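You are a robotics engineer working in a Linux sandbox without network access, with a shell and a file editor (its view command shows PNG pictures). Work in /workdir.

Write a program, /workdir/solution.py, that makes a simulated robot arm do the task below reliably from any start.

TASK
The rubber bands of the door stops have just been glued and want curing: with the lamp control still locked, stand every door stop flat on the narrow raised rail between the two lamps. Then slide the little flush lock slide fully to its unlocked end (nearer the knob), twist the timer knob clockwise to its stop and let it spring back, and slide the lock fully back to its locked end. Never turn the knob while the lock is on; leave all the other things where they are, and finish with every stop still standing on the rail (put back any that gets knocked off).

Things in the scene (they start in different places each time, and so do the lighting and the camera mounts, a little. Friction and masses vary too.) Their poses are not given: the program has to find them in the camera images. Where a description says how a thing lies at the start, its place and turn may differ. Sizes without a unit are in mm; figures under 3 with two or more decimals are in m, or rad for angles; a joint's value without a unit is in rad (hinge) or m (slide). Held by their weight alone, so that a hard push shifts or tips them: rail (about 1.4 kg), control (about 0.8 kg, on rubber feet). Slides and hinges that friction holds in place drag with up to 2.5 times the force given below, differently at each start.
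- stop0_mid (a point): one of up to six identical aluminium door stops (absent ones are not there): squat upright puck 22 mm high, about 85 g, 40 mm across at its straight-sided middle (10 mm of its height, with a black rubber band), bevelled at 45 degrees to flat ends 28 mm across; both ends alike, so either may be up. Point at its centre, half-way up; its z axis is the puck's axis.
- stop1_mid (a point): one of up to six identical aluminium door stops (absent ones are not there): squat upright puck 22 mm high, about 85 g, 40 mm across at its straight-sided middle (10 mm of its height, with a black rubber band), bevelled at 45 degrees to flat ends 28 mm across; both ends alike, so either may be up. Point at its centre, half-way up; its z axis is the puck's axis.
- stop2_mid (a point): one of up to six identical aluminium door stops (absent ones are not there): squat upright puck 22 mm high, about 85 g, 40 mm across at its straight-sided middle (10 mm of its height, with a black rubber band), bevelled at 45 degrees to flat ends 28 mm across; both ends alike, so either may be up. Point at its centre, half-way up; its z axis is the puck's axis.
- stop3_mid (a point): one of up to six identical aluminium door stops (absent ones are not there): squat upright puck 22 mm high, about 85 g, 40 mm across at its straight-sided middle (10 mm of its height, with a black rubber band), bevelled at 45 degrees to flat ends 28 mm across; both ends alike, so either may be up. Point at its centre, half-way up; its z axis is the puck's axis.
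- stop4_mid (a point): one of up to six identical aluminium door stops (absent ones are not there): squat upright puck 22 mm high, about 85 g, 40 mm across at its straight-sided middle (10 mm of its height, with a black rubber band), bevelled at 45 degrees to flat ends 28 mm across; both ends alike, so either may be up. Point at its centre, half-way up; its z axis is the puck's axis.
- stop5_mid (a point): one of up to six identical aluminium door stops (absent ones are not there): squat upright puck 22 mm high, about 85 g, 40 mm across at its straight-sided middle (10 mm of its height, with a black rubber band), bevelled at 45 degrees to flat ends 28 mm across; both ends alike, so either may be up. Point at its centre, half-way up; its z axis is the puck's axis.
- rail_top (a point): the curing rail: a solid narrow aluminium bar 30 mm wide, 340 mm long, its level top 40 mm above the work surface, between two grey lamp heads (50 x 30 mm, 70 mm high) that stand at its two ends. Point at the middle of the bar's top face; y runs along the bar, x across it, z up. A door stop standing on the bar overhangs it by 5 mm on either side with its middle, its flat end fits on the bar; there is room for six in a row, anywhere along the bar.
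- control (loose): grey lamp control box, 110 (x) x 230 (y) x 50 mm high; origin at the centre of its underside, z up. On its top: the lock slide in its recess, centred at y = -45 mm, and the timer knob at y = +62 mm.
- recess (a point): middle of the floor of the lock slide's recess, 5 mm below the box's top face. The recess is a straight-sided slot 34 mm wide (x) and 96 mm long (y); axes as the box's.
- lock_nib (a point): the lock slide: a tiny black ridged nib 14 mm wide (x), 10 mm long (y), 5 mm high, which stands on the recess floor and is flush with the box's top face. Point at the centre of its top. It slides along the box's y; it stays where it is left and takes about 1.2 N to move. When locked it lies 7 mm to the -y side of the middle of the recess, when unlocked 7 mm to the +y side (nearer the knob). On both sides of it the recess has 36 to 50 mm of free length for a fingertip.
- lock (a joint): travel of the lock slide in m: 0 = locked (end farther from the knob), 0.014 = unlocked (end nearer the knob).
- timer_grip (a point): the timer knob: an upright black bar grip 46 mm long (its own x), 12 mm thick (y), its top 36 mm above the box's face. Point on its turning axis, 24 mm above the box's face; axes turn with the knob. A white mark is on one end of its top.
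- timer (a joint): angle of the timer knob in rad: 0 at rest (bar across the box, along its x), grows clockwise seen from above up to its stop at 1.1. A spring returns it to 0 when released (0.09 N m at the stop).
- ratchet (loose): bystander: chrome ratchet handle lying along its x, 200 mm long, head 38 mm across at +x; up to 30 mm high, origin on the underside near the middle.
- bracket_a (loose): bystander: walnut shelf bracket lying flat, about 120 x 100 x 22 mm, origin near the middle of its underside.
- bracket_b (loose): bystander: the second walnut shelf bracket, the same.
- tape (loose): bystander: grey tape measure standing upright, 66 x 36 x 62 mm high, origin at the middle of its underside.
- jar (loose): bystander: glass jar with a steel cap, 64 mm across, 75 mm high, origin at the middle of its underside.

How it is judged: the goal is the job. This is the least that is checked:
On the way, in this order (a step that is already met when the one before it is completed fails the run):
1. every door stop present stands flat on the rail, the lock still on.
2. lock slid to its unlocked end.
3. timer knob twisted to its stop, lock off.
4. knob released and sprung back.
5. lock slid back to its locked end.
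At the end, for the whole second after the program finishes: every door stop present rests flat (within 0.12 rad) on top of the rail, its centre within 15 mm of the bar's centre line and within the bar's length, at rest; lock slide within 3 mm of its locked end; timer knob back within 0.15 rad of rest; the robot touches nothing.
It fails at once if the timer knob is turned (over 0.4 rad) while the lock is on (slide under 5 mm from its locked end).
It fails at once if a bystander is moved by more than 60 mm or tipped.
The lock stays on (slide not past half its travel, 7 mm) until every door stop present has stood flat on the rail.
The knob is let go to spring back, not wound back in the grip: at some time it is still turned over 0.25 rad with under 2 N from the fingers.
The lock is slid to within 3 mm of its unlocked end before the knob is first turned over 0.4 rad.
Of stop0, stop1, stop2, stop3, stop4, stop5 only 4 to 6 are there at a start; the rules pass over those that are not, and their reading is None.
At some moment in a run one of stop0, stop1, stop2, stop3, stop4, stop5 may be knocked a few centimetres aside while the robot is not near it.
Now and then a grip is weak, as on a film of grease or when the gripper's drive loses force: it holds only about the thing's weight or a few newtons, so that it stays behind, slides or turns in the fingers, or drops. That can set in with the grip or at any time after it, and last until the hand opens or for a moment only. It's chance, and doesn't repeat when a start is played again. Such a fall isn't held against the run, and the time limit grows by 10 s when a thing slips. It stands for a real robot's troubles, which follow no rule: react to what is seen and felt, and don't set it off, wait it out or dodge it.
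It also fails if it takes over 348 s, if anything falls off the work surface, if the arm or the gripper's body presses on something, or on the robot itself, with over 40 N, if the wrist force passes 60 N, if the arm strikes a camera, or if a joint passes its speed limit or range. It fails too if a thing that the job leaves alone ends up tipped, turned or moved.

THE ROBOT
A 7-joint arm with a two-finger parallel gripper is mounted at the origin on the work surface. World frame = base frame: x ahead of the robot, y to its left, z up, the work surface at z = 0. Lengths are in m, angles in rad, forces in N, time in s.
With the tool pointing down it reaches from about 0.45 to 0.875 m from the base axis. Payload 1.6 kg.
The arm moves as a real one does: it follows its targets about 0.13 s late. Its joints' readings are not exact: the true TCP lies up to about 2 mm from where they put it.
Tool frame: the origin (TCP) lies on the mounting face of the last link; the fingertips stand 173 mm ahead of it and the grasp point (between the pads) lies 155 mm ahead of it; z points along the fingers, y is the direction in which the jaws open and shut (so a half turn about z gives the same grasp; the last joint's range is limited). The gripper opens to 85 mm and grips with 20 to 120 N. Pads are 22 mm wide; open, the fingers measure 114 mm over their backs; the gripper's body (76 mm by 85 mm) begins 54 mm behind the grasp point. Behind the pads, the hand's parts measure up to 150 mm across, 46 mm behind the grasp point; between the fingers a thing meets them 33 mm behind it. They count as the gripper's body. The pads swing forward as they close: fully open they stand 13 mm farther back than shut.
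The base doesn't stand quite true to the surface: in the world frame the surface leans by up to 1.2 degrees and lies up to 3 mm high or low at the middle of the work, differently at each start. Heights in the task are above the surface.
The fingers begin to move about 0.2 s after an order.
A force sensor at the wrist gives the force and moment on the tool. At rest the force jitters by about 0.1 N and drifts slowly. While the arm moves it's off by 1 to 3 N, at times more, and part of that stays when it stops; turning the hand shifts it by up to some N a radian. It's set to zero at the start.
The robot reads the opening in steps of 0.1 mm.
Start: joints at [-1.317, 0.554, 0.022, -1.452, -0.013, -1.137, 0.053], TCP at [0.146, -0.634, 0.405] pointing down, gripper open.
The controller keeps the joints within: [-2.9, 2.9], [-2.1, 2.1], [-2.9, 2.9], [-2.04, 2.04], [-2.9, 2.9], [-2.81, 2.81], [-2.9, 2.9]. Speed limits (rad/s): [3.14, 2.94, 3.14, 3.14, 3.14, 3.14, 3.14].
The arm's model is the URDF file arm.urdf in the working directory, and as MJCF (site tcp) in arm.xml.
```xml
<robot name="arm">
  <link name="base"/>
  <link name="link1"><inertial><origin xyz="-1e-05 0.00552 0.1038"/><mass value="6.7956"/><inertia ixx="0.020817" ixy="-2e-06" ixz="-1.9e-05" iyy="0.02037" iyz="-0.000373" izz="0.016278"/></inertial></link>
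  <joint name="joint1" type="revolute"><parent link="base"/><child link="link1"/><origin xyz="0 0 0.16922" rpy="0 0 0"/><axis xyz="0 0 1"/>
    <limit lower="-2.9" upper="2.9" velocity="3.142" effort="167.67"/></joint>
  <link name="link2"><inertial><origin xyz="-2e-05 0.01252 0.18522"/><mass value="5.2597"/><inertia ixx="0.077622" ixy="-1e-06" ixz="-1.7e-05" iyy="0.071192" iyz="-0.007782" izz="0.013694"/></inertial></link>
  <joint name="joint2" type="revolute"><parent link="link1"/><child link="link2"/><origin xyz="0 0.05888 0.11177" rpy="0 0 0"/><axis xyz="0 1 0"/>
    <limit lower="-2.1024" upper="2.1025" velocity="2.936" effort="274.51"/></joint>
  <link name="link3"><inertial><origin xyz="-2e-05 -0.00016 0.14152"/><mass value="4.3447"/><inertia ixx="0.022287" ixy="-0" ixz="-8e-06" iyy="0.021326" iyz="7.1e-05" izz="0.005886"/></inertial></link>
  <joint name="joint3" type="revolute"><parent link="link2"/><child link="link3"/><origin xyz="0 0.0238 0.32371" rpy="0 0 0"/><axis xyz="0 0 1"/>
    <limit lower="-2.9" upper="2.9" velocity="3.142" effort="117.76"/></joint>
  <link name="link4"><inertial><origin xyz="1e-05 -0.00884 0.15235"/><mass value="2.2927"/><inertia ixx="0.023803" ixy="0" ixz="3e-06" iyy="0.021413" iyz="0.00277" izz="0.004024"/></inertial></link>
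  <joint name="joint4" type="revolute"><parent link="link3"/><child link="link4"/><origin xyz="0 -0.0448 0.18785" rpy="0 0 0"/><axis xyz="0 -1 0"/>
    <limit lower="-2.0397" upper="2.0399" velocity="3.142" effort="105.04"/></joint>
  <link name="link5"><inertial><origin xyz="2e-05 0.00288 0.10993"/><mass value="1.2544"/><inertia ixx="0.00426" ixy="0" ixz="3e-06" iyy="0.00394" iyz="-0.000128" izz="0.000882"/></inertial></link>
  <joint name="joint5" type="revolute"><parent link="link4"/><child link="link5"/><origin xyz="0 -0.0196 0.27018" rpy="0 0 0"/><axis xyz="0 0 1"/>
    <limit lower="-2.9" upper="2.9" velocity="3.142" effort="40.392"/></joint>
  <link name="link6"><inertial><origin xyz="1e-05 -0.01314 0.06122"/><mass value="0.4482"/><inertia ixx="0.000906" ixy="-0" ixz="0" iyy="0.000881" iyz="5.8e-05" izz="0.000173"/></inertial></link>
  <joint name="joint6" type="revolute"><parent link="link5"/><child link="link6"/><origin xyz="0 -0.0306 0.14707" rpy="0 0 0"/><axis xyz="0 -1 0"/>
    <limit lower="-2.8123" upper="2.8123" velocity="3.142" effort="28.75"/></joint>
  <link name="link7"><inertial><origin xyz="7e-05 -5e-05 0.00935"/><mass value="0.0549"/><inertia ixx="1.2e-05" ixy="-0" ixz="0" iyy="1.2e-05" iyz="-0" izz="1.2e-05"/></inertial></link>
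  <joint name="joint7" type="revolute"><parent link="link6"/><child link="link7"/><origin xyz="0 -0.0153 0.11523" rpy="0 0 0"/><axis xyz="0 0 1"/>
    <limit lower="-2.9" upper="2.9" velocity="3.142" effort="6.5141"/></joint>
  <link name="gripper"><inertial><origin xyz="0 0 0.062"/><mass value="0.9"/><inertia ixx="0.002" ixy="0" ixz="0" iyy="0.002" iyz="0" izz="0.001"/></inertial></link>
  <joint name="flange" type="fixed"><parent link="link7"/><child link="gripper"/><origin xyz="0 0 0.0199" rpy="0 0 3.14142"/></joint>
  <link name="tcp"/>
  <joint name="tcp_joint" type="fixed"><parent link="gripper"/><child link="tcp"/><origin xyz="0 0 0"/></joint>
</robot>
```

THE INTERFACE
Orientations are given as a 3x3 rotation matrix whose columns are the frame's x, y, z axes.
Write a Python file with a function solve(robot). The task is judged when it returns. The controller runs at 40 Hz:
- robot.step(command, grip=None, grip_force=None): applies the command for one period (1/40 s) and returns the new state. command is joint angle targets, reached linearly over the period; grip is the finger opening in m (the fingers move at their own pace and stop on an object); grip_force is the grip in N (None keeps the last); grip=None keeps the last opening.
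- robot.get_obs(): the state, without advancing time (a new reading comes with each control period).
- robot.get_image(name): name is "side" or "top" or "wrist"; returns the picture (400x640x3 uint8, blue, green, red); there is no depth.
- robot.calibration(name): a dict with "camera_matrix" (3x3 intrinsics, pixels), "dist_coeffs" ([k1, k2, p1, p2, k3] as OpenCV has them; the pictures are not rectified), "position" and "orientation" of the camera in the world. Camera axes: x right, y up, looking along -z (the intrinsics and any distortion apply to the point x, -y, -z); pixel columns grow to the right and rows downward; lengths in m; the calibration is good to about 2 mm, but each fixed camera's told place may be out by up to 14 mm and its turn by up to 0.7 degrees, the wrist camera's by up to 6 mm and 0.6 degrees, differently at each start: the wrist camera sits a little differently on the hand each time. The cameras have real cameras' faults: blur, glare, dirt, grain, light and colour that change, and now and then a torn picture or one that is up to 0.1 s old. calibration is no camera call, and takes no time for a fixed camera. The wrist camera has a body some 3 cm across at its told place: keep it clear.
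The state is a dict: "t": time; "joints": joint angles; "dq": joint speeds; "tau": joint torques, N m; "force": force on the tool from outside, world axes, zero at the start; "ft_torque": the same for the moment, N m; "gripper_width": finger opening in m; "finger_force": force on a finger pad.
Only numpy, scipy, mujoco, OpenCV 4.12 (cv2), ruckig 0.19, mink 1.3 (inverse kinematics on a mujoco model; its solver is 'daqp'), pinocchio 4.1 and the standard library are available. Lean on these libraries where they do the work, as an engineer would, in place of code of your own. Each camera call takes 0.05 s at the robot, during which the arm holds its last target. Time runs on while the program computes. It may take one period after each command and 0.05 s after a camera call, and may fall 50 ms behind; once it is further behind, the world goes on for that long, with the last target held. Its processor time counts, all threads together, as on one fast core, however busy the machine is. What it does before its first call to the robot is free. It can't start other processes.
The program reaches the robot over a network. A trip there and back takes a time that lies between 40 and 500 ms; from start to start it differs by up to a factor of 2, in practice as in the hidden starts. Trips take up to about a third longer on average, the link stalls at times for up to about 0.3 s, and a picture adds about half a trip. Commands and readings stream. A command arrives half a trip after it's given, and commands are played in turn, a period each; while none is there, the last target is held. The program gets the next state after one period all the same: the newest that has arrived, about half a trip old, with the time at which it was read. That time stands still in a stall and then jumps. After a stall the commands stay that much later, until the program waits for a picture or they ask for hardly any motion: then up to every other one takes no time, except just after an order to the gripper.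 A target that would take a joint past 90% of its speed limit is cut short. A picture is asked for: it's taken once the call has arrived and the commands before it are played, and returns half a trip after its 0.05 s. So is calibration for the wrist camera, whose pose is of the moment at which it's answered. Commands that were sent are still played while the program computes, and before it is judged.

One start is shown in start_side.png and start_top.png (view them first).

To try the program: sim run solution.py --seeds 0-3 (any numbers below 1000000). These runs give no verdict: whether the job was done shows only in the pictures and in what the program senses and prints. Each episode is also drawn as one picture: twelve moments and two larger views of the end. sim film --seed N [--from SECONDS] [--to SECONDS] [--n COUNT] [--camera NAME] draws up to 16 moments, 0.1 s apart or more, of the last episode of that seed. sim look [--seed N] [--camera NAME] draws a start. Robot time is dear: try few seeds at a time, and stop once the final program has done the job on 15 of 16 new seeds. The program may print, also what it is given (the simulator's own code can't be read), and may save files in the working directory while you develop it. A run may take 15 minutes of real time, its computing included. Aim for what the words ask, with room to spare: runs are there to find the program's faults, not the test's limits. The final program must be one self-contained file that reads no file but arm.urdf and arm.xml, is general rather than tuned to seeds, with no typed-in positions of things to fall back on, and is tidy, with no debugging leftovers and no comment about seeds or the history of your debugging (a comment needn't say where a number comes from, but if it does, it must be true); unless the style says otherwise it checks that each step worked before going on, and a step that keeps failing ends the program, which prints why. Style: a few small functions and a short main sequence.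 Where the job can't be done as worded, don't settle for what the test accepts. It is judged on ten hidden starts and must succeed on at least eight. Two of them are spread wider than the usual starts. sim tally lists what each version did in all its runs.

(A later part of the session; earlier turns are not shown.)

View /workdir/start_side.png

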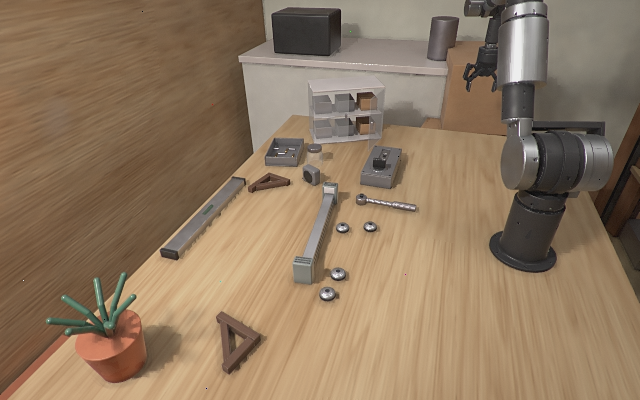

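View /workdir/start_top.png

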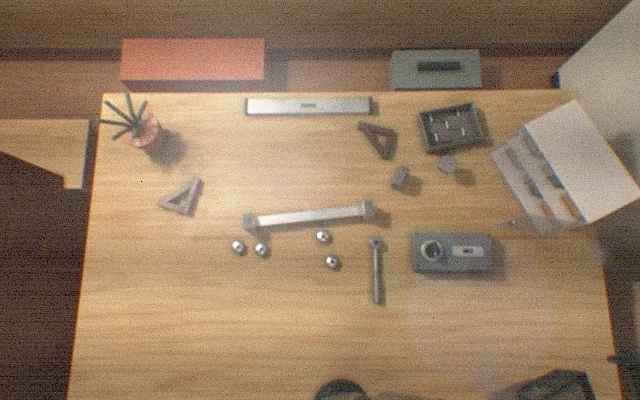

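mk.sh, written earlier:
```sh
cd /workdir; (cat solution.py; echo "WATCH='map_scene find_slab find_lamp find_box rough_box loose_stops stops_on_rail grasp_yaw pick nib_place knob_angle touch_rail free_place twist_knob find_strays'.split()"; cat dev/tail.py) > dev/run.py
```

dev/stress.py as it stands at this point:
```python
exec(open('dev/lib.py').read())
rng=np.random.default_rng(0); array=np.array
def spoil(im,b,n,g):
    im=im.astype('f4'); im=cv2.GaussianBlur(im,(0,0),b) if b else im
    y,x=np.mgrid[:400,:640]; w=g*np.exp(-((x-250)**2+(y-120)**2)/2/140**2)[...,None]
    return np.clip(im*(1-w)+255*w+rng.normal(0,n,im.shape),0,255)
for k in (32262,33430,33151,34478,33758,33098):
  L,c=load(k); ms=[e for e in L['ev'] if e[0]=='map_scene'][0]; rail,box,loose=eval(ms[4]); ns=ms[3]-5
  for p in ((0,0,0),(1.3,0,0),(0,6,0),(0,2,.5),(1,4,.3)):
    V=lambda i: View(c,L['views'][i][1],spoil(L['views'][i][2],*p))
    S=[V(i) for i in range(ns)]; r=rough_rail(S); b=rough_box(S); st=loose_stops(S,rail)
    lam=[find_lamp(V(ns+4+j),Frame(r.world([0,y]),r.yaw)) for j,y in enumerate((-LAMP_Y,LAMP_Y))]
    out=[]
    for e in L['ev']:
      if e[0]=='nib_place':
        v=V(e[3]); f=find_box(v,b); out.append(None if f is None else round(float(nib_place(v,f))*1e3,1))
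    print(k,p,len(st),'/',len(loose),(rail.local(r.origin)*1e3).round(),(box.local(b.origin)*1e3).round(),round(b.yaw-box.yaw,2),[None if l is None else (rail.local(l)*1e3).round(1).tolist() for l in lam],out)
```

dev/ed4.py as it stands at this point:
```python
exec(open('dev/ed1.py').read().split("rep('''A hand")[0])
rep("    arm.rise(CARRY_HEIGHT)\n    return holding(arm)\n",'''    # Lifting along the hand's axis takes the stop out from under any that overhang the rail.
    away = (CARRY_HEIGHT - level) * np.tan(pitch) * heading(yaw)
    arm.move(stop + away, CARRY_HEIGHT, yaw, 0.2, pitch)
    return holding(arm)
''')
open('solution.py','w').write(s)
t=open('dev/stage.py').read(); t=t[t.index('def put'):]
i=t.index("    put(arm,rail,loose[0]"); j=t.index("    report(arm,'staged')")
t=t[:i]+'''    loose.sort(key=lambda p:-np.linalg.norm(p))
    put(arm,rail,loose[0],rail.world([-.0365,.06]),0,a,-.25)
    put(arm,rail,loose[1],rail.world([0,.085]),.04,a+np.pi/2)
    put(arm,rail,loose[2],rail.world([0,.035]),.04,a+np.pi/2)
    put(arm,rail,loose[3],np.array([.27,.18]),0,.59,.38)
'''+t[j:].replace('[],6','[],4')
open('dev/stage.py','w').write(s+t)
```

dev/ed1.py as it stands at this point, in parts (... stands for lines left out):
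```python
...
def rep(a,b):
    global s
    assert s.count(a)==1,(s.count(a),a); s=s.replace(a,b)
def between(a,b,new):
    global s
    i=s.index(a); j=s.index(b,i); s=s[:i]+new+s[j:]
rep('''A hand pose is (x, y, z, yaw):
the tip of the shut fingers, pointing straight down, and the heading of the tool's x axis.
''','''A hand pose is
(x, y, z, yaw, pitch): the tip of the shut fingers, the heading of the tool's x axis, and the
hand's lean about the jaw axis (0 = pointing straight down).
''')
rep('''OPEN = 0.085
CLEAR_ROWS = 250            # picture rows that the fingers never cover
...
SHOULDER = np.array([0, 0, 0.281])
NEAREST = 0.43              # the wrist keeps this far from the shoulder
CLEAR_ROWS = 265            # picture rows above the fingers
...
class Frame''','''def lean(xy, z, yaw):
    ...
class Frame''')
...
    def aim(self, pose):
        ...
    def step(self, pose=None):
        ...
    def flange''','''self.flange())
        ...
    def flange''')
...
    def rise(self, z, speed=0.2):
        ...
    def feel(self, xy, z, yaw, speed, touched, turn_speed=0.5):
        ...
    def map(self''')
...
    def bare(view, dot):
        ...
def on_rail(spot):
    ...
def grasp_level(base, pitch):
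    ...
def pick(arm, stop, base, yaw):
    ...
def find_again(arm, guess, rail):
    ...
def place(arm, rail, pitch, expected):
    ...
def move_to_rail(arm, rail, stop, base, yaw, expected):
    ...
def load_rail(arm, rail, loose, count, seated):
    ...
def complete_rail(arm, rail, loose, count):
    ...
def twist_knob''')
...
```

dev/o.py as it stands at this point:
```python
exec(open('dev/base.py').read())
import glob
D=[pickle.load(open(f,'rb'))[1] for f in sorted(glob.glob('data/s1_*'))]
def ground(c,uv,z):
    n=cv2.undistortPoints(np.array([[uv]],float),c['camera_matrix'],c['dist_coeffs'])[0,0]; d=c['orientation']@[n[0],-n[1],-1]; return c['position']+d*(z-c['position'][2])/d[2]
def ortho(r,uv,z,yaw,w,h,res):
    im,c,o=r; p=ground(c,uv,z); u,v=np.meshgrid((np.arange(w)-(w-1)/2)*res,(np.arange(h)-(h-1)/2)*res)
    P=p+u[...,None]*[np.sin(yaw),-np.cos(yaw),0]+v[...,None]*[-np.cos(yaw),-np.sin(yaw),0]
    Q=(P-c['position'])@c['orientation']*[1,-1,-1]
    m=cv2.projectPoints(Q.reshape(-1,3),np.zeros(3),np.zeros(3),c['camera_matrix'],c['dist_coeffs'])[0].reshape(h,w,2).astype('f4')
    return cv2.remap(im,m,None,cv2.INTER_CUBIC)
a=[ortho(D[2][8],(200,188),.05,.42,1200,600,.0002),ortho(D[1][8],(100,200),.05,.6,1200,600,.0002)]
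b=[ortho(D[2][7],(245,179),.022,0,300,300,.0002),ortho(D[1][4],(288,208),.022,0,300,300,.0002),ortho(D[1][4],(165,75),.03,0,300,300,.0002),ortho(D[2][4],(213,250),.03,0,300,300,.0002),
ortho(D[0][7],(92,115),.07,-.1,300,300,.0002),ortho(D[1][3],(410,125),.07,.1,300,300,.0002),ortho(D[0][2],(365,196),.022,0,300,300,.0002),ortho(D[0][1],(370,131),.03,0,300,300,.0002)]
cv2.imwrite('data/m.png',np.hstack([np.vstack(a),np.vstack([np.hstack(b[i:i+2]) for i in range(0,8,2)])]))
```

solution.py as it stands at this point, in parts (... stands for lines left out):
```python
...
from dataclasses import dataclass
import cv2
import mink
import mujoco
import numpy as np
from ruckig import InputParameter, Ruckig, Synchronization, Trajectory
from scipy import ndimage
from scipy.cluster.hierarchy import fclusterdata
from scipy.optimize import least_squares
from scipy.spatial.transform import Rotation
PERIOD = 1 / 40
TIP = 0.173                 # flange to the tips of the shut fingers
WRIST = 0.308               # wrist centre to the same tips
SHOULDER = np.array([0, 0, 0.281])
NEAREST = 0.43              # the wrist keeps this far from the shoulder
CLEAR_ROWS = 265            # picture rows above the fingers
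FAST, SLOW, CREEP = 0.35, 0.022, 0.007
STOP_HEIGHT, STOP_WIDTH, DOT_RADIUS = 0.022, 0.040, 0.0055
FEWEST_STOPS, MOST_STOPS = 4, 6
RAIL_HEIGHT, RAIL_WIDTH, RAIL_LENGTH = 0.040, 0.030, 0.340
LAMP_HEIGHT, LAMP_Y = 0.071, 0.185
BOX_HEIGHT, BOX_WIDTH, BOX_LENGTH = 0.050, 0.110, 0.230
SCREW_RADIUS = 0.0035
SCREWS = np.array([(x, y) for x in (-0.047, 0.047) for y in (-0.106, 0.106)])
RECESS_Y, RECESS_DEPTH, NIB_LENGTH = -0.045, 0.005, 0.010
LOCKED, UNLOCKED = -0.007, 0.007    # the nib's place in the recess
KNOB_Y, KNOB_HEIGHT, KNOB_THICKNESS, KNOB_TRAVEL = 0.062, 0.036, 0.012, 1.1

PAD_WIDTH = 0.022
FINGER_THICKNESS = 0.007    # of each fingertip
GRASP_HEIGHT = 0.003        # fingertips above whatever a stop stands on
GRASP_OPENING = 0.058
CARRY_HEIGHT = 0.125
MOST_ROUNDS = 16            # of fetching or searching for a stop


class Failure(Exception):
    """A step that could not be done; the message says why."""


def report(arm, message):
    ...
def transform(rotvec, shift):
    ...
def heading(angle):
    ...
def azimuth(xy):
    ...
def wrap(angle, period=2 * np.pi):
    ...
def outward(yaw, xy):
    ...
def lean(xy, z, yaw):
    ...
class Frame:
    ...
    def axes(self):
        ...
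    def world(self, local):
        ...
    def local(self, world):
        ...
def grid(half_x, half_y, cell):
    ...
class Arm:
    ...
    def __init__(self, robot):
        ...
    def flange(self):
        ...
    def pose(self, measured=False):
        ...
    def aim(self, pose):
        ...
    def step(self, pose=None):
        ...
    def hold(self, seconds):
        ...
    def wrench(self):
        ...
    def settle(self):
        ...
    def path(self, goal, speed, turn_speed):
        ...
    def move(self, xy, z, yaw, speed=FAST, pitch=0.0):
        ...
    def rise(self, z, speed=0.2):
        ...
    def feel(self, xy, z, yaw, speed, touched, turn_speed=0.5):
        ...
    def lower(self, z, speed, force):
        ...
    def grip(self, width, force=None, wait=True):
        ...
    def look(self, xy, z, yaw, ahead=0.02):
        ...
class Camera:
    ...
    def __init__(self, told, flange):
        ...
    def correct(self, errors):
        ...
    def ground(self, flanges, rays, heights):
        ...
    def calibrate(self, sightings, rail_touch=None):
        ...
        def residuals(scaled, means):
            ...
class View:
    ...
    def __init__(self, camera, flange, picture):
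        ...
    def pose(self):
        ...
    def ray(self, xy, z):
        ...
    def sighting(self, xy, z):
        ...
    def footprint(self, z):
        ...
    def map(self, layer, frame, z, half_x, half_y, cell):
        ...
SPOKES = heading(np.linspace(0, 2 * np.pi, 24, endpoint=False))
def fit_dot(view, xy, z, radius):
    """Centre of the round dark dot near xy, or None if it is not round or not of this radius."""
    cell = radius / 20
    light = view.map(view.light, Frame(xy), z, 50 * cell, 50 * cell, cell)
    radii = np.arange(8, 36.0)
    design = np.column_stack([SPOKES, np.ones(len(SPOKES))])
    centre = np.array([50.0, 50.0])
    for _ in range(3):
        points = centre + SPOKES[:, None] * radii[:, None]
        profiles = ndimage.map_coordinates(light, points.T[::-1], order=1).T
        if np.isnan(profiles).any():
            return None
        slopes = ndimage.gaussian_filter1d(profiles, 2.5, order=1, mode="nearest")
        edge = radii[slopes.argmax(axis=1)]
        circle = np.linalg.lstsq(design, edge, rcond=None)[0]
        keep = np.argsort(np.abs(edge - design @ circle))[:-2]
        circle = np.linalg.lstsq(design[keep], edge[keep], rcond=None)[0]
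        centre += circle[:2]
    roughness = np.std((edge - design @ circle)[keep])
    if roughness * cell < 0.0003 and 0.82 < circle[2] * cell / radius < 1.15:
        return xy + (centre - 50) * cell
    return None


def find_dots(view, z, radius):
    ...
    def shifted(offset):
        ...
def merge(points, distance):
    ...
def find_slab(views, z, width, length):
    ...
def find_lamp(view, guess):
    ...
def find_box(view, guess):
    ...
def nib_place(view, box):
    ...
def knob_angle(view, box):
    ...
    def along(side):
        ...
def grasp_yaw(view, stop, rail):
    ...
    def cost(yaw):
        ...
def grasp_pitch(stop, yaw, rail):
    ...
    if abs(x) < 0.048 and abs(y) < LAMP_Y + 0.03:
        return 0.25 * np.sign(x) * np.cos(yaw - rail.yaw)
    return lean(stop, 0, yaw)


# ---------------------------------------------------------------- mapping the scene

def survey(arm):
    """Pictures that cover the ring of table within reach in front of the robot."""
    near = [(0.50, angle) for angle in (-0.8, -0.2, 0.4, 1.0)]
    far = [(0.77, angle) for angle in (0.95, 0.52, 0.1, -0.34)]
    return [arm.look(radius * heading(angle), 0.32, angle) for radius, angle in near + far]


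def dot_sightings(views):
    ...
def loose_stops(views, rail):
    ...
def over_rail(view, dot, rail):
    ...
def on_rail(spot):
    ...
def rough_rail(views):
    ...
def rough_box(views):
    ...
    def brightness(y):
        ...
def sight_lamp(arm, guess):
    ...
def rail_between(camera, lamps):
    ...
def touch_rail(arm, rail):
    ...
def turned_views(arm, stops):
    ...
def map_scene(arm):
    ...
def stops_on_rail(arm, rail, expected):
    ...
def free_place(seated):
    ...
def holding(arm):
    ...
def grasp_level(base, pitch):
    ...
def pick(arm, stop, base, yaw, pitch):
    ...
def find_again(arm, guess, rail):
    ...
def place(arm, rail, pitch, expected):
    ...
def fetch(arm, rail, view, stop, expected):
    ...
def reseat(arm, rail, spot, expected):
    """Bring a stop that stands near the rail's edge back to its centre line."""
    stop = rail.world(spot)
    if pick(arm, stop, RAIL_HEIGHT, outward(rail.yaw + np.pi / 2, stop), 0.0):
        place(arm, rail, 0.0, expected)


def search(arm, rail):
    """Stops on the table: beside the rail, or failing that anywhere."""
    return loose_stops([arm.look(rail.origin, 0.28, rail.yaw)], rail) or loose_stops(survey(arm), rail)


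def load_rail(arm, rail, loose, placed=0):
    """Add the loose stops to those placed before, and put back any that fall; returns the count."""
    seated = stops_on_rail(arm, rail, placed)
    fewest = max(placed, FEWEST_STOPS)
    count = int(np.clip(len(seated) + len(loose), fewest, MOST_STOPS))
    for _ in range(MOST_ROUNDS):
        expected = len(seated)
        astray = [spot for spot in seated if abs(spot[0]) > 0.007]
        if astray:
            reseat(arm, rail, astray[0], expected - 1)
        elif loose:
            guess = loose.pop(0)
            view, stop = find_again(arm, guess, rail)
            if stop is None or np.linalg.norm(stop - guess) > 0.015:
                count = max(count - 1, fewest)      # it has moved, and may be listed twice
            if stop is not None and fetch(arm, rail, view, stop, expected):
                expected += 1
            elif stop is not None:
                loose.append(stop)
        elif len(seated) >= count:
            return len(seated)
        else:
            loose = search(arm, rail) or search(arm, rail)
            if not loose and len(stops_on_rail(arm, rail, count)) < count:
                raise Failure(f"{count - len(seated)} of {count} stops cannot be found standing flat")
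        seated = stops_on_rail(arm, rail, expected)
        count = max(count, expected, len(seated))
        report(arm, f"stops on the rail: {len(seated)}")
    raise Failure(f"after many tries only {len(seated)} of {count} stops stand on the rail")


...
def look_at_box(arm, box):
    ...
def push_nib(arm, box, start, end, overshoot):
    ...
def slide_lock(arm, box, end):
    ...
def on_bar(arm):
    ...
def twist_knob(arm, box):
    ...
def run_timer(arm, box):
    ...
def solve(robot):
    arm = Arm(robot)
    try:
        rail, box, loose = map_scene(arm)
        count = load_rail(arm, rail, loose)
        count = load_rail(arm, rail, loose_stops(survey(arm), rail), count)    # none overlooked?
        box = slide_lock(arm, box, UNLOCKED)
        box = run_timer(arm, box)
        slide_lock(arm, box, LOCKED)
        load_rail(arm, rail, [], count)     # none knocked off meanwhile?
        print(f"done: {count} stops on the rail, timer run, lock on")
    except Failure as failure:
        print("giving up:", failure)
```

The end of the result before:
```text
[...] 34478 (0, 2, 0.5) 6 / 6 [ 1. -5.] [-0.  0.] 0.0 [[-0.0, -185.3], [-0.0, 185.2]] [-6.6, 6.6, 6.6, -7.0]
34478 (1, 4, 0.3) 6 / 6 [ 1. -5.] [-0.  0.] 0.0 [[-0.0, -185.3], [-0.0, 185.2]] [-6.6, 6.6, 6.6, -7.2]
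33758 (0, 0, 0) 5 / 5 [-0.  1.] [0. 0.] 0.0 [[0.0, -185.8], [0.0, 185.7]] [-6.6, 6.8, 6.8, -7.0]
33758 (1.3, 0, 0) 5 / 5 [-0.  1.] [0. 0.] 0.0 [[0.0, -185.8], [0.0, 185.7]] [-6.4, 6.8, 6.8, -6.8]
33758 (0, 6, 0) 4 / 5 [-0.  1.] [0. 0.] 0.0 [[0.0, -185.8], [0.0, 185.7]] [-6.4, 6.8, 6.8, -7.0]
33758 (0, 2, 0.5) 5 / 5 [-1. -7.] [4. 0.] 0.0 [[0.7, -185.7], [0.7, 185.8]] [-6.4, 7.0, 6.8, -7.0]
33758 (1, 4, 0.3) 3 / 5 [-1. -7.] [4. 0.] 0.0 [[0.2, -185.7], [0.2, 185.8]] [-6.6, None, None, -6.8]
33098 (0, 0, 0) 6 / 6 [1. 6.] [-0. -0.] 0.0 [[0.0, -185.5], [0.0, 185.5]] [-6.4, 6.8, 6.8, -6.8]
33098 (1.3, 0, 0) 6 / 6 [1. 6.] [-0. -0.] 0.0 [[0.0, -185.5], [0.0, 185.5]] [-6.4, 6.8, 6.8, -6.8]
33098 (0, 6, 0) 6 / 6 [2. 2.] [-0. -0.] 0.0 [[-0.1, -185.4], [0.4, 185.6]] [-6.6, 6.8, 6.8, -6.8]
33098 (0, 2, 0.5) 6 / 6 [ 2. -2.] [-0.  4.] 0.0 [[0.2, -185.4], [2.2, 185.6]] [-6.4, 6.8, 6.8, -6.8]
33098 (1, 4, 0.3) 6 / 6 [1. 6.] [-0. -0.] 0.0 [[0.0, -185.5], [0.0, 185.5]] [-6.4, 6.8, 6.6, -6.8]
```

```bash
cd /workdir; python -c "
exec(open('dev/lib.py').read())
L,c=load(31396)
for t in L['trace'][::3]:
    if 101.7<t[0]<103.2: print('%.2f'%t[0],(tip(c,t[1])*1e3).round(1),(tip(c,t[2])*1e3).round(1),t[3][:3].round(1),round(t[4]*1e3,1),round(t[5],1))
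"
cat > dev/stats.py <<'E'
src=open('dev/stress.py').read(); exec(src[:src.index('for k in')])
import solution,inspect
base=inspect.getsource(solution.fit_dot); base=base[:base.index('    if roughness')]+'    REC.append((xy + (centre - 50) * cell,roughness*cell*1e3,circle[2]*cell/radius))\n'
for name,code in (('log',base),('lin',base.replace('gaussian_filter1d(profiles,','gaussian_filter1d(np.exp(profiles),')),('sqrt',base.replace('gaussian_filter1d(profiles,','gaussian_filter1d(np.exp(profiles/2),'))):
  solution.REC=REC=[]; exec(code,solution.__dict__)
  for p in ((0,0,0),(1.3,0,0),(1,4,.3)):
    good=[];bad=[];scr=[]
    for k in (32262,33430,33151,34478,33758,33098):
      L,c=load(k); ms=[e for e in L['ev'] if e[0]=='map_scene'][0]; rail,box,loose=eval(ms[4]); ns=ms[3]-5
      for i in range(ns):
        REC.clear(); find_dots(View(c,L['views'][i][1],spoil(L['views'][i][2],*p)),STOP_HEIGHT,DOT_RADIUS)
        for xy,ro,ra in REC:
          (good if min(np.linalg.norm(xy-q) for q in loose)<.005 else scr if (abs(box.local(xy))<[.08,.14]).all() else bad).append((ro,ra))
    g,b,s=map(np.array,(good,bad,scr)); b=b[(b[:,1]>.72)&(b[:,1]<1.15)]; s=s[s[:,0]<.45]
    print(name,p,len(g),'rough',np.percentile(g[:,0],[50,90,97]).round(2),'rad',np.percentile(g[:,1],[3,50,97]).round(2),'other',b[b[:,0].argsort()][:5].round(2).tolist(),'screw',np.sort(s[:,1])[-3:].round(2))
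E
python -W ignore dev/stats.py
```

```text
101.72 [ 600.3  138.5    5.7 -165.9] [ 600.1  138.4    5.9 -165.9] [0.5 0.6 0.5] 58.0 0.0
101.78 [ 600.3  138.5    5.7 -165.9] [ 600.1  138.4    5.5 -165.8] [0.4 0.5 0.7] 58.0 0.0
101.86 [ 600.3  138.5    5.7 -165.9] [ 600.2  138.5    5.5 -165.8] [0.2 0.4 0.6] 58.0 0.0
101.97 [ 600.3  138.5    5.7 -165.9] [ 600.2  138.5    5.6 -165.9] [0.2 0.5 0.8] 58.0 0.0
102.04 [ 600.3  138.5    5.7 -165.9] [ 600.2  138.5    5.6 -165.9] [0.2 0.4 0.7] 58.0 0.0
102.11 [ 600.3  138.5    5.7 -165.9] [ 600.2  138.5    5.6 -165.9] [0.3 0.4 0.8] 58.0 0.0
102.18 [ 600.3  138.5    5.7 -165.9] [ 600.2  138.5    5.6 -165.9] [0.2 0.5 0.7] 54.4 0.0
102.26 [ 600.3  138.5    5.7 -165.9] [ 600.2  138.5    5.6 -165.9] [0.2 0.4 0.7] 43.6 0.0
102.33 [ 600.3  138.5    5.7 -165.9] [ 600.6  138.4    6.  -166. ] [-4.9  1.9  9.6] 37.4 48.9
102.41 [ 600.3  138.5    5.7 -165.9] [ 600.6  138.5    6.  -165.9] [-3.7  0.5  7.3] 37.4 49.2
102.48 [ 600.2  138.5    5.9 -165.9] [ 600.6  138.5    6.  -165.9] [-1.   0.9  2.4] 37.4 50.6
102.56 [ 599.6  138.6    8.3 -165.9] [ 600.6  138.5    6.  -165.9] [-0.4  0.8 -0.2] 38.3 27.6
102.63 [ 597.7  138.9   15.8 -165.9] [ 600.6  138.5    6.  -165.8] [0.4 0.4 0.5] 39.4 7.7
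102.71 [ 594.6  139.5   28.4 -165.9] [ 600.2  138.7    6.6 -165.5] [ 0.1  0.6 -0.5] 39.4 5.2
102.79 [ 590.8  140.1   43.2 -165.9] [ 598.4  138.7   11.6 -165.6] [ 0.7  0.9 -0.3] 39.3 2.6
102.87 [ 587.1  140.7   58.2 -165.9] [ 595.6  138.7   21.8 -166.1] [ 1.6 -0.9 -0.8] 31.2 0.0
102.93 [ 583.3  141.3   73.2 -165.9] [ 592.9  139.2   34.7 -166.4] [-0.8 -0.3 -2. ] 20.7 0.0
103.01 [ 579.5  142.    88.2 -165.9] [ 589.8  140.4   50.5 -167.4] [0.6 0.4 1.2] 8.6 0.0
103.09 [ 575.8  142.6  103.  -165.9] [ 585.8  141.7   67.8 -167.9] [0.3 0.8 0.3] 0.1 0.0
103.16 [ 572.7  143.1  115.4 -165.9] [ 582.5  142.4   81.3 -167.7] [ 1.1 -0.3  0.8] 0.0 0.0
log (0, 0, 0) 82 rough [0.12 0.16 0.19] rad [0.88 0.95 1.01] other [[0.46, 0.74], [0.48, 0.74], [0.5, 0.79], [0.5, 1.05], [0.53, 1.14]] screw [0.69 0.69 0.73]
log (1.3, 0, 0) 82 rough [0.09 0.14 0.15] rad [0.78 0.86 0.95] other [[0.21, 0.72], [0.31, 1.11], [0.32, 0.73], [0.33, 0.75], [0.35, 1.07]] screw [0.7  0.75 0.81]
log (1, 4, 0.3) 82 rough [0.28 0.38 0.51] rad [0.85 0.93 1.02] other [[0.43, 0.75], [0.46, 0.76], [0.46, 0.73], [0.5, 1.1], [0.54, 0.72]] screw [0.69 0.7  0.72]
lin (0, 0, 0) 82 rough [0.1  0.16 0.18] rad [0.96 1.01 1.05] other [[0.47, 0.79], [0.47, 0.79], [0.5, 1.09], [0.54, 0.95], [0.62, 0.82]] screw [0.7  0.7  0.73]
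lin (1.3, 0, 0) 82 rough [0.1  0.17 0.55] rad [0.9  0.98 1.02] other [[0.35, 0.74], [0.35, 0.8], [0.38, 0.77], [0.39, 0.73], [0.39, 0.77]] screw [0.74 1.48 1.49]
lin (1, 4, 0.3) 82 rough [0.26 0.48 0.72] rad [0.92 0.99 1.04] other [[0.42, 0.79], [0.54, 1.12], [0.54, 0.73], [0.56, 0.83], [0.59, 0.85]] screw [0.7  0.7  0.71]
sqrt (0, 0, 0) 82 rough [0.11 0.16 0.18] rad [0.93 0.99 1.03] other [[0.46, 0.73], [0.49, 1.09], [0.5, 0.75], [0.5, 0.77], [0.51, 0.76]] screw [0.7  0.7  0.73]
sqrt (1.3, 0, 0) 82 rough [0.09 0.13 0.16] rad [0.85 0.91 1.  ] other [[0.25, 0.75], [0.32, 0.74], [0.34, 0.75], [0.35, 1.11], [0.37, 0.75]] screw [0.69 0.7  0.71]
sqrt (1, 4, 0.3) 82 rough [0.27 0.47 0.56] rad [0.88 0.96 1.02] other [[0.43, 1.08], [0.45, 0.72], [0.5, 1.08], [0.54, 0.95], [0.56, 0.76]] screw [0.7  0.7  0.71]
```

```bash
cd /workdir; cat > dev/ed6.py <<'E'
exec(open('dev/ed1.py').read().split("rep('''A hand")[0])
rep("gaussian_filter1d(profiles,","gaussian_filter1d(np.exp(profiles / 2),")
rep('''    if roughness * cell < 0.0003 and 0.82 < circle[2] * cell / radius < 1.15:''','''    allowed = max(0.0003, 0.0009 * view.ray(xy, z)[2])      # pixels are coarser from afar
    if roughness * cell < allowed and 0.82 < circle[2] * cell / radius < 1.12:''')
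rep("def survey(arm):","def survey(arm, turn=0.0):")
rep("arm.look(radius * heading(angle), 0.32, angle) for","arm.look(radius * heading(angle + turn), 0.32, angle + turn) for")
rep('''def search(arm, rail):
    """Stops on the table: beside the rail, or failing that anywhere."""
    return loose_stops([arm.look(rail.origin, 0.28, rail.yaw)], rail) or loose_stops(survey(arm), rail)
''','''def search(arm, rail):
    """Stops on the table: beside the rail, or failing that anywhere."""
    return (loose_stops([arm.look(rail.origin, 0.28, rail.yaw)], rail)
            or loose_stops(survey(arm), rail)
            or loose_stops(survey(arm, SECOND_SURVEY), rail))
''')
rep("search(arm, rail) or search(arm, rail)","search(arm, rail)")
rep('''        count = load_rail(arm, rail, loose_stops(survey(arm), rail), count)    # none overlooked?
''','''        overlooked = loose_stops(survey(arm, SECOND_SURVEY), rail)
        count = load_rail(arm, rail, overlooked, count)
''')
rep("     # none knocked off meanwhile?","     # puts back any knocked off meanwhile")
rep("MOST_ROUNDS = 16 ","SECOND_SURVEY = -0.15       # turn about the base that gives a survey fresh viewpoints\nMOST_ROUNDS = 16 ")
open('solution.py','w').write(s)
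E
python dev/ed6.py; sh dev/mk.sh; python -W ignore dev/stress.py | cut -c1-32,95-; python -W ignore dev/fp.py 32262 33430 33151 34478 | grep screws; sim run solution.py --seeds 100-103
```

```text
32262 (0, 0, 0) 4 / 4 [ 0. -9.] 7.2]
32262 (1.3, 0, 0) 4 / 4 [ 0. -9. -7.4]
32262 (0, 6, 0) 4 / 4 [ 0. -9.] 7.4]
32262 (0, 2, 0.5) 4 / 4 [  0. -1.8, -7.2]
32262 (1, 4, 0.3) 4 / 4 [  0. -1.8, -7.2]
33430 (0, 0, 0) 6 / 6 [-0. -4.] -7.0]
33430 (1.3, 0, 0) 6 / 6 [-0. -4.2, -6.8]
33430 (0, 6, 0) 6 / 6 [-0. -4.] -7.0]
33430 (0, 2, 0.5) 6 / 6 [-0. -4., -7.0]
33430 (1, 4, 0.3) 6 / 6 [-0. -4., -6.8]
33151 (0, 0, 0) 4 / 4 [0. 8.] [-6.8]
33151 (1.3, 0, 0) 4 / 4 [0. 8.]  -6.8]
33151 (0, 6, 0) 4 / 4 [0. 8.] [-6.8]
33151 (0, 2, 0.5) 4 / 4 [ 0. 12. -6.8]
33151 (1, 4, 0.3) 3 / 4 [ 0. 12. -6.6]
34478 (0, 0, 0) 6 / 6 [ 1. -5.]  -7.0]
34478 (1.3, 0, 0) 7 / 6 [ 1. -5.6, -7.0]
34478 (0, 6, 0) 6 / 6 [ 1. -5.]  -7.0]
34478 (0, 2, 0.5) 6 / 6 [ 1. -5.6, -7.0]
34478 (1, 4, 0.3) 7 / 6 [ 1. -5.8, -7.0]
33758 (0, 0, 0) 5 / 5 [-0.  1.] 0]
33758 (1.3, 0, 0) 5 / 5 [-0.  1.6.8]
33758 (0, 6, 0) 5 / 5 [-0.  1.] 0]
33758 (0, 2, 0.5) 5 / 5 [-1. -7.7.0]
33758 (1, 4, 0.3) 2 / 5 [-1. -7.-6.4]
33098 (0, 0, 0) 6 / 6 [1. 6.] [-8]
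33098 (1.3, 0, 0) 6 / 6 [1. 6.] 6.8]
33098 (0, 6, 0) 6 / 6 [2. 2.] [-.8]
33098 (0, 2, 0.5) 6 / 6 [ 2. -2. -6.8]
33098 (1, 4, 0.3) 6 / 6 [1. 6.] 6.6]
  screws [4, 4, 4, 4, 4]
  screws [4, 4, 4, 4, 4]
  screws [4, 4, 4, 4, 4]
  screws [4, 3, 3, 4, 4]
seed 100: ran (183.83 s, 2.07 s of it while the program computed)
  peaks (forces smoothed over 0.04 s; joint_speed as a share of its limit): {'wrist_N': 15.28, 'joint_speed': 0.64}
  printed:
     55.5 s: stops on the rail: 1
     72.9 s: stops on the rail: 2
     89.9 s: stops on the rail: 3
    110.5 s: stops on the rail: 4
    127.2 s: stops on the rail: 5
    148.4 s: lock at 1.2 mm
    157.5 s: lock at 14.0 mm
    169.9 s: knob's stop felt: True, now at 0.04 rad
    171.5 s: lock at 14.0 mm
    180.2 s: lock at 0.0 mm
    done: 5 stops on the rail, timer run, lock on
seed 101: ran (218.67 s, 1.72 s of it while the program computed)
  peaks (forces smoothed over 0.04 s; joint_speed as a share of its limit): {'wrist_N': 16.83, 'joint_speed': 0.69}
  printed:
     59.8 s: stops on the rail: 1
     77.7 s: stops on the rail: 2
     95.2 s: stops on the rail: 3
    117.2 s: stops on the rail: 4
    135.9 s: stops on the rail: 5
    154.6 s: stops on the rail: 6
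    179.0 s: lock at 0.2 mm
    189.0 s: lock at 14.2 mm
    202.6 s: knob's stop felt: True, now at 0.00 rad
    204.4 s: lock at 14.0 mm
    214.2 s: lock at 0.2 mm
    done: 6 stops on the rail, timer run, lock on
seed 102: ran (189.07 s, 2.02 s of it while the program computed)
  peaks (forces smoothed over 0.04 s; joint_speed as a share of its limit): {'wrist_N': 17.66, 'joint_speed': 0.67}
  printed:
     59.7 s: stops on the rail: 1
     77.5 s: stops on the rail: 2
    100.0 s: stops on the rail: 3
    106.6 s: stops on the rail: 3
    125.8 s: stops on the rail: 4
    150.1 s: lock at 0.2 mm
    160.1 s: lock at 14.2 mm
    173.3 s: knob's stop felt: True, now at 0.04 rad
    175.1 s: lock at 14.0 mm
    184.8 s: lock at 0.2 mm
    done: 4 stops on the rail, timer run, lock on
seed 103: ran (182.86 s, 1.69 s of it while the program computed)
  peaks (forces smoothed over 0.04 s; joint_speed as a share of its limit): {'wrist_N': 19.18, 'joint_speed': 0.69}
  printed:
     56.8 s: stops on the rail: 1
     78.7 s: stops on the rail: 2
     84.8 s: stops on the rail: 2
    102.8 s: stops on the rail: 3
    121.2 s: stops on the rail: 4
    144.1 s: lock at 0.8 mm
    153.9 s: lock at 14.0 mm
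    166.8 s: knob's stop felt: True, now at 0.02 rad
    168.4 s: lock at 14.0 mm
    178.6 s: lock at 0.0 mm
    done: 4 stops on the rail, timer run, lock on
seed 100 drawn, picture: /workdir/pics/film_18_100.png
seed 101 drawn, picture: /workdir/pics/film_18_101.png
seed 102 drawn, picture: /workdir/pics/film_18_102.png
seed 103 drawn, picture: /workdir/pics/film_18_103.png
4 run
```

```bash
cd /workdir; cat > dev/ends.py <<'E'
import cv2,sys,numpy as np
R=[]
for f in sys.argv[1:]:
    im=cv2.imread(f); up=lambda a: cv2.resize(a,(520,390),interpolation=cv2.INTER_CUBIC)
    r=np.hstack([up(im[40:225,:246]),up(im[490:675,900:1146]),cv2.resize(im[675:1125,600:],(520,390)),cv2.resize(im[675:1125,:600],(400,390))]); cv2.putText(r,f[-7:-4],(5,25),0,.9,(0,255,0),2); R.append(r)
cv2.imwrite('data/m.png',np.vstack(R))
E
python dev/ends.py pics/film_18_10[0-3].png
```

View /workdir/data/m.png

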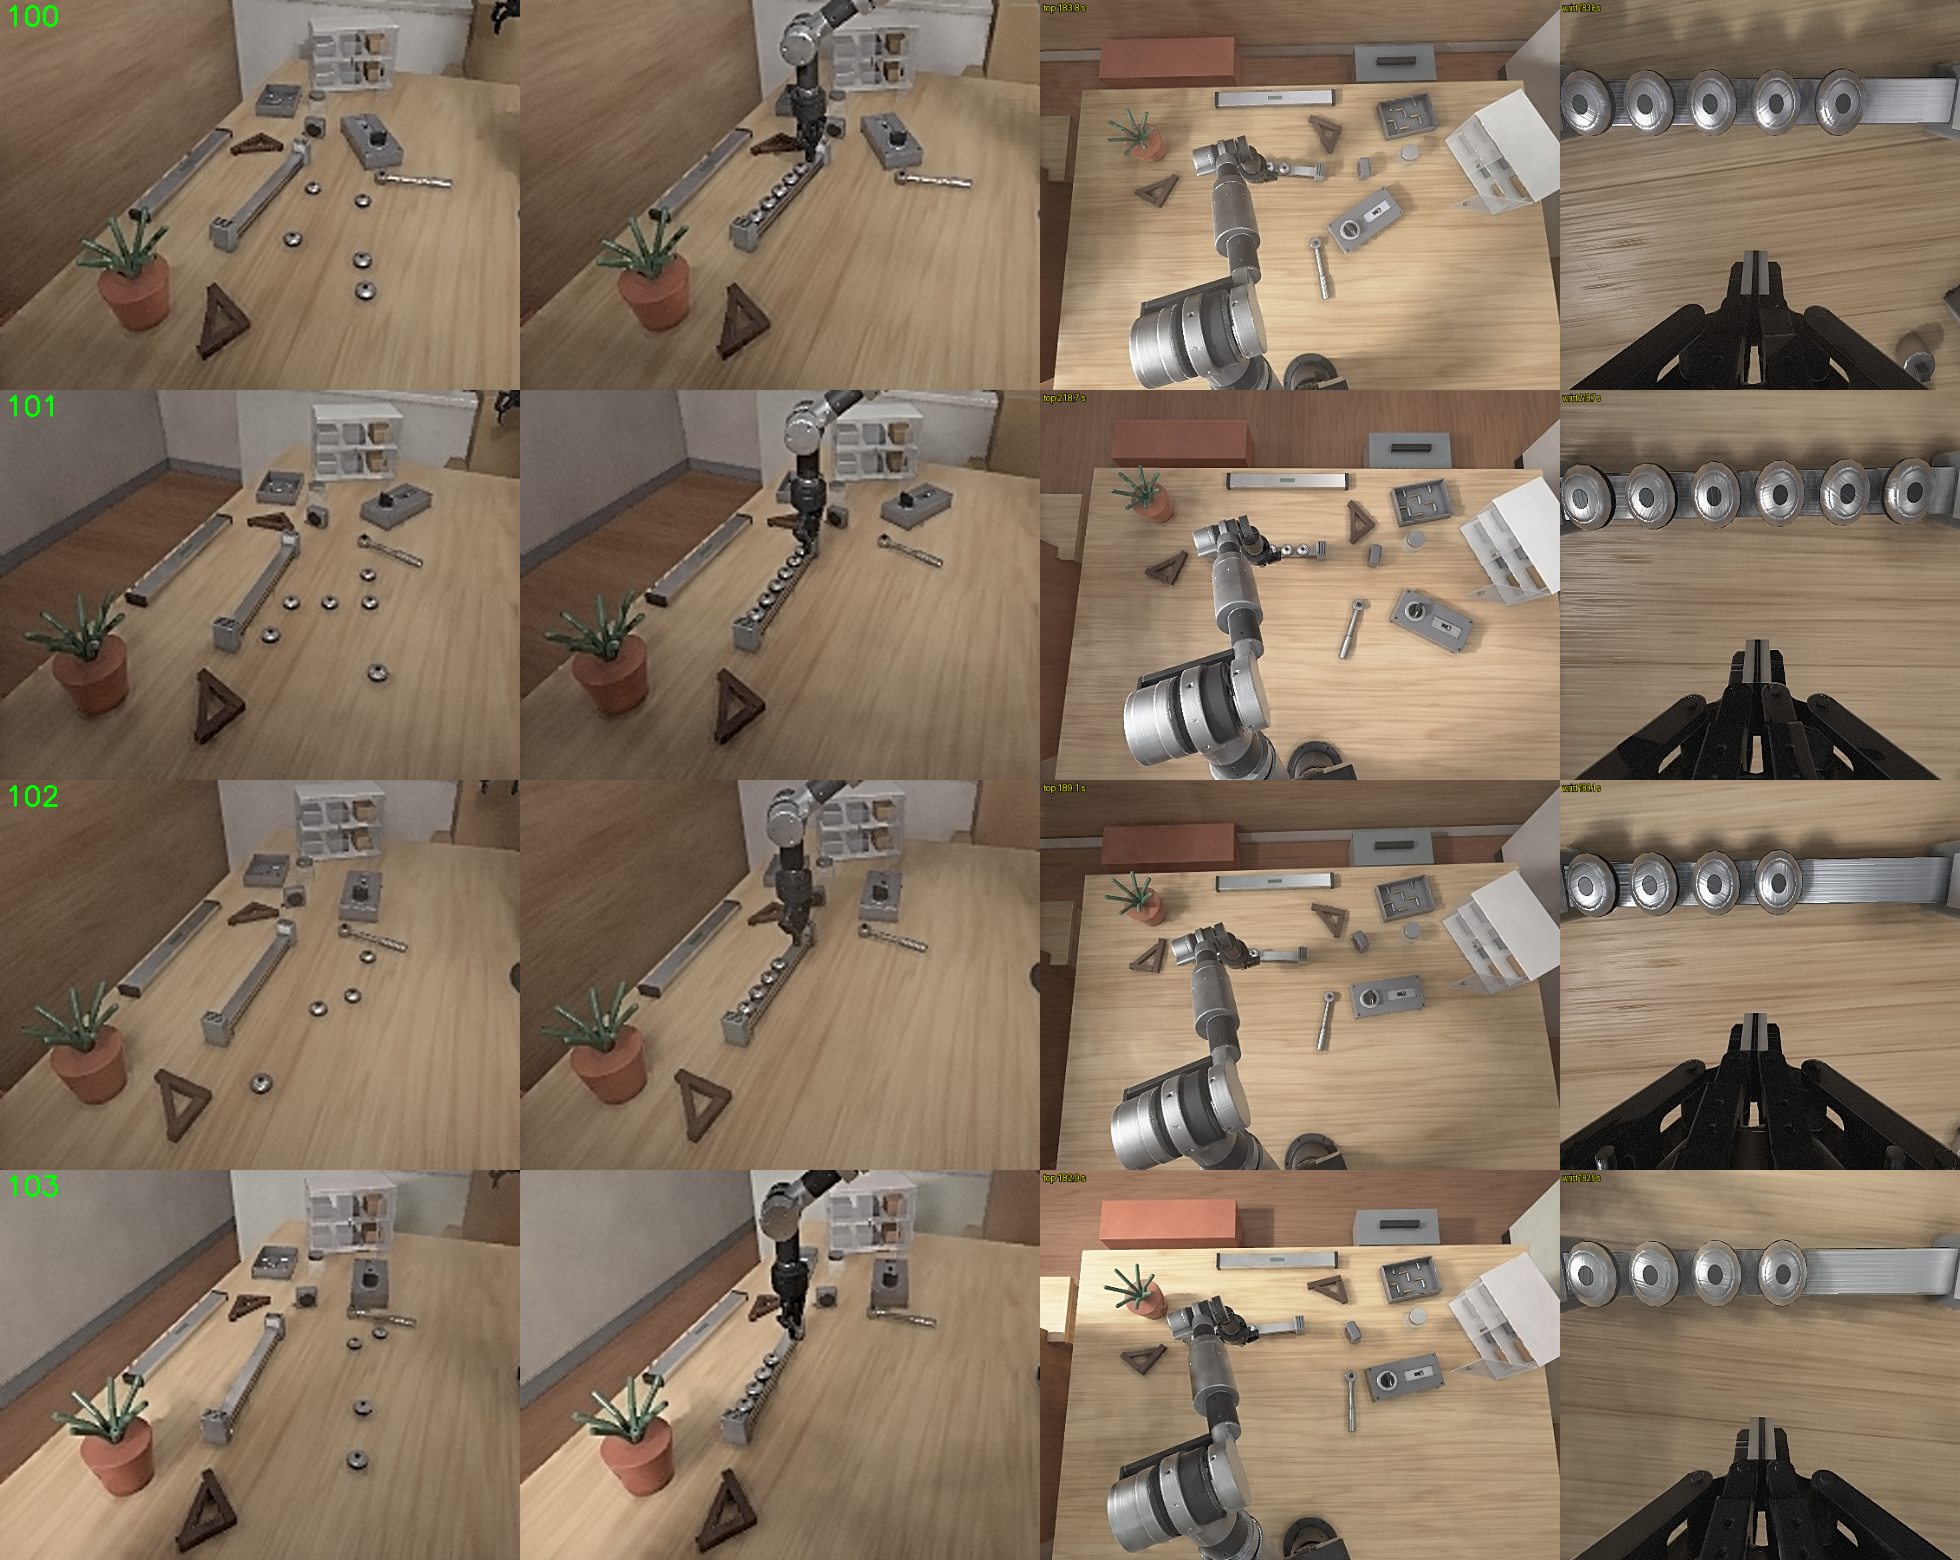

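```bash
cd /workdir; sim film --seed 102 --from 0 --to 100 --n 16 --camera side; sim film --seed 103 --from 0 --to 75 --n 16 --camera side; python -c "
import cv2,glob,numpy as np
cv2.imwrite('data/m.png',np.vstack([cv2.imread(glob.glob(f'pics/part_*_{s}.png')[0]) for s in (102,103)]))"
```

View /workdir/data/m.png

```text
picture: /workdir/pics/part_2_102.png
picture: /workdir/pics/part_3_103.png
```

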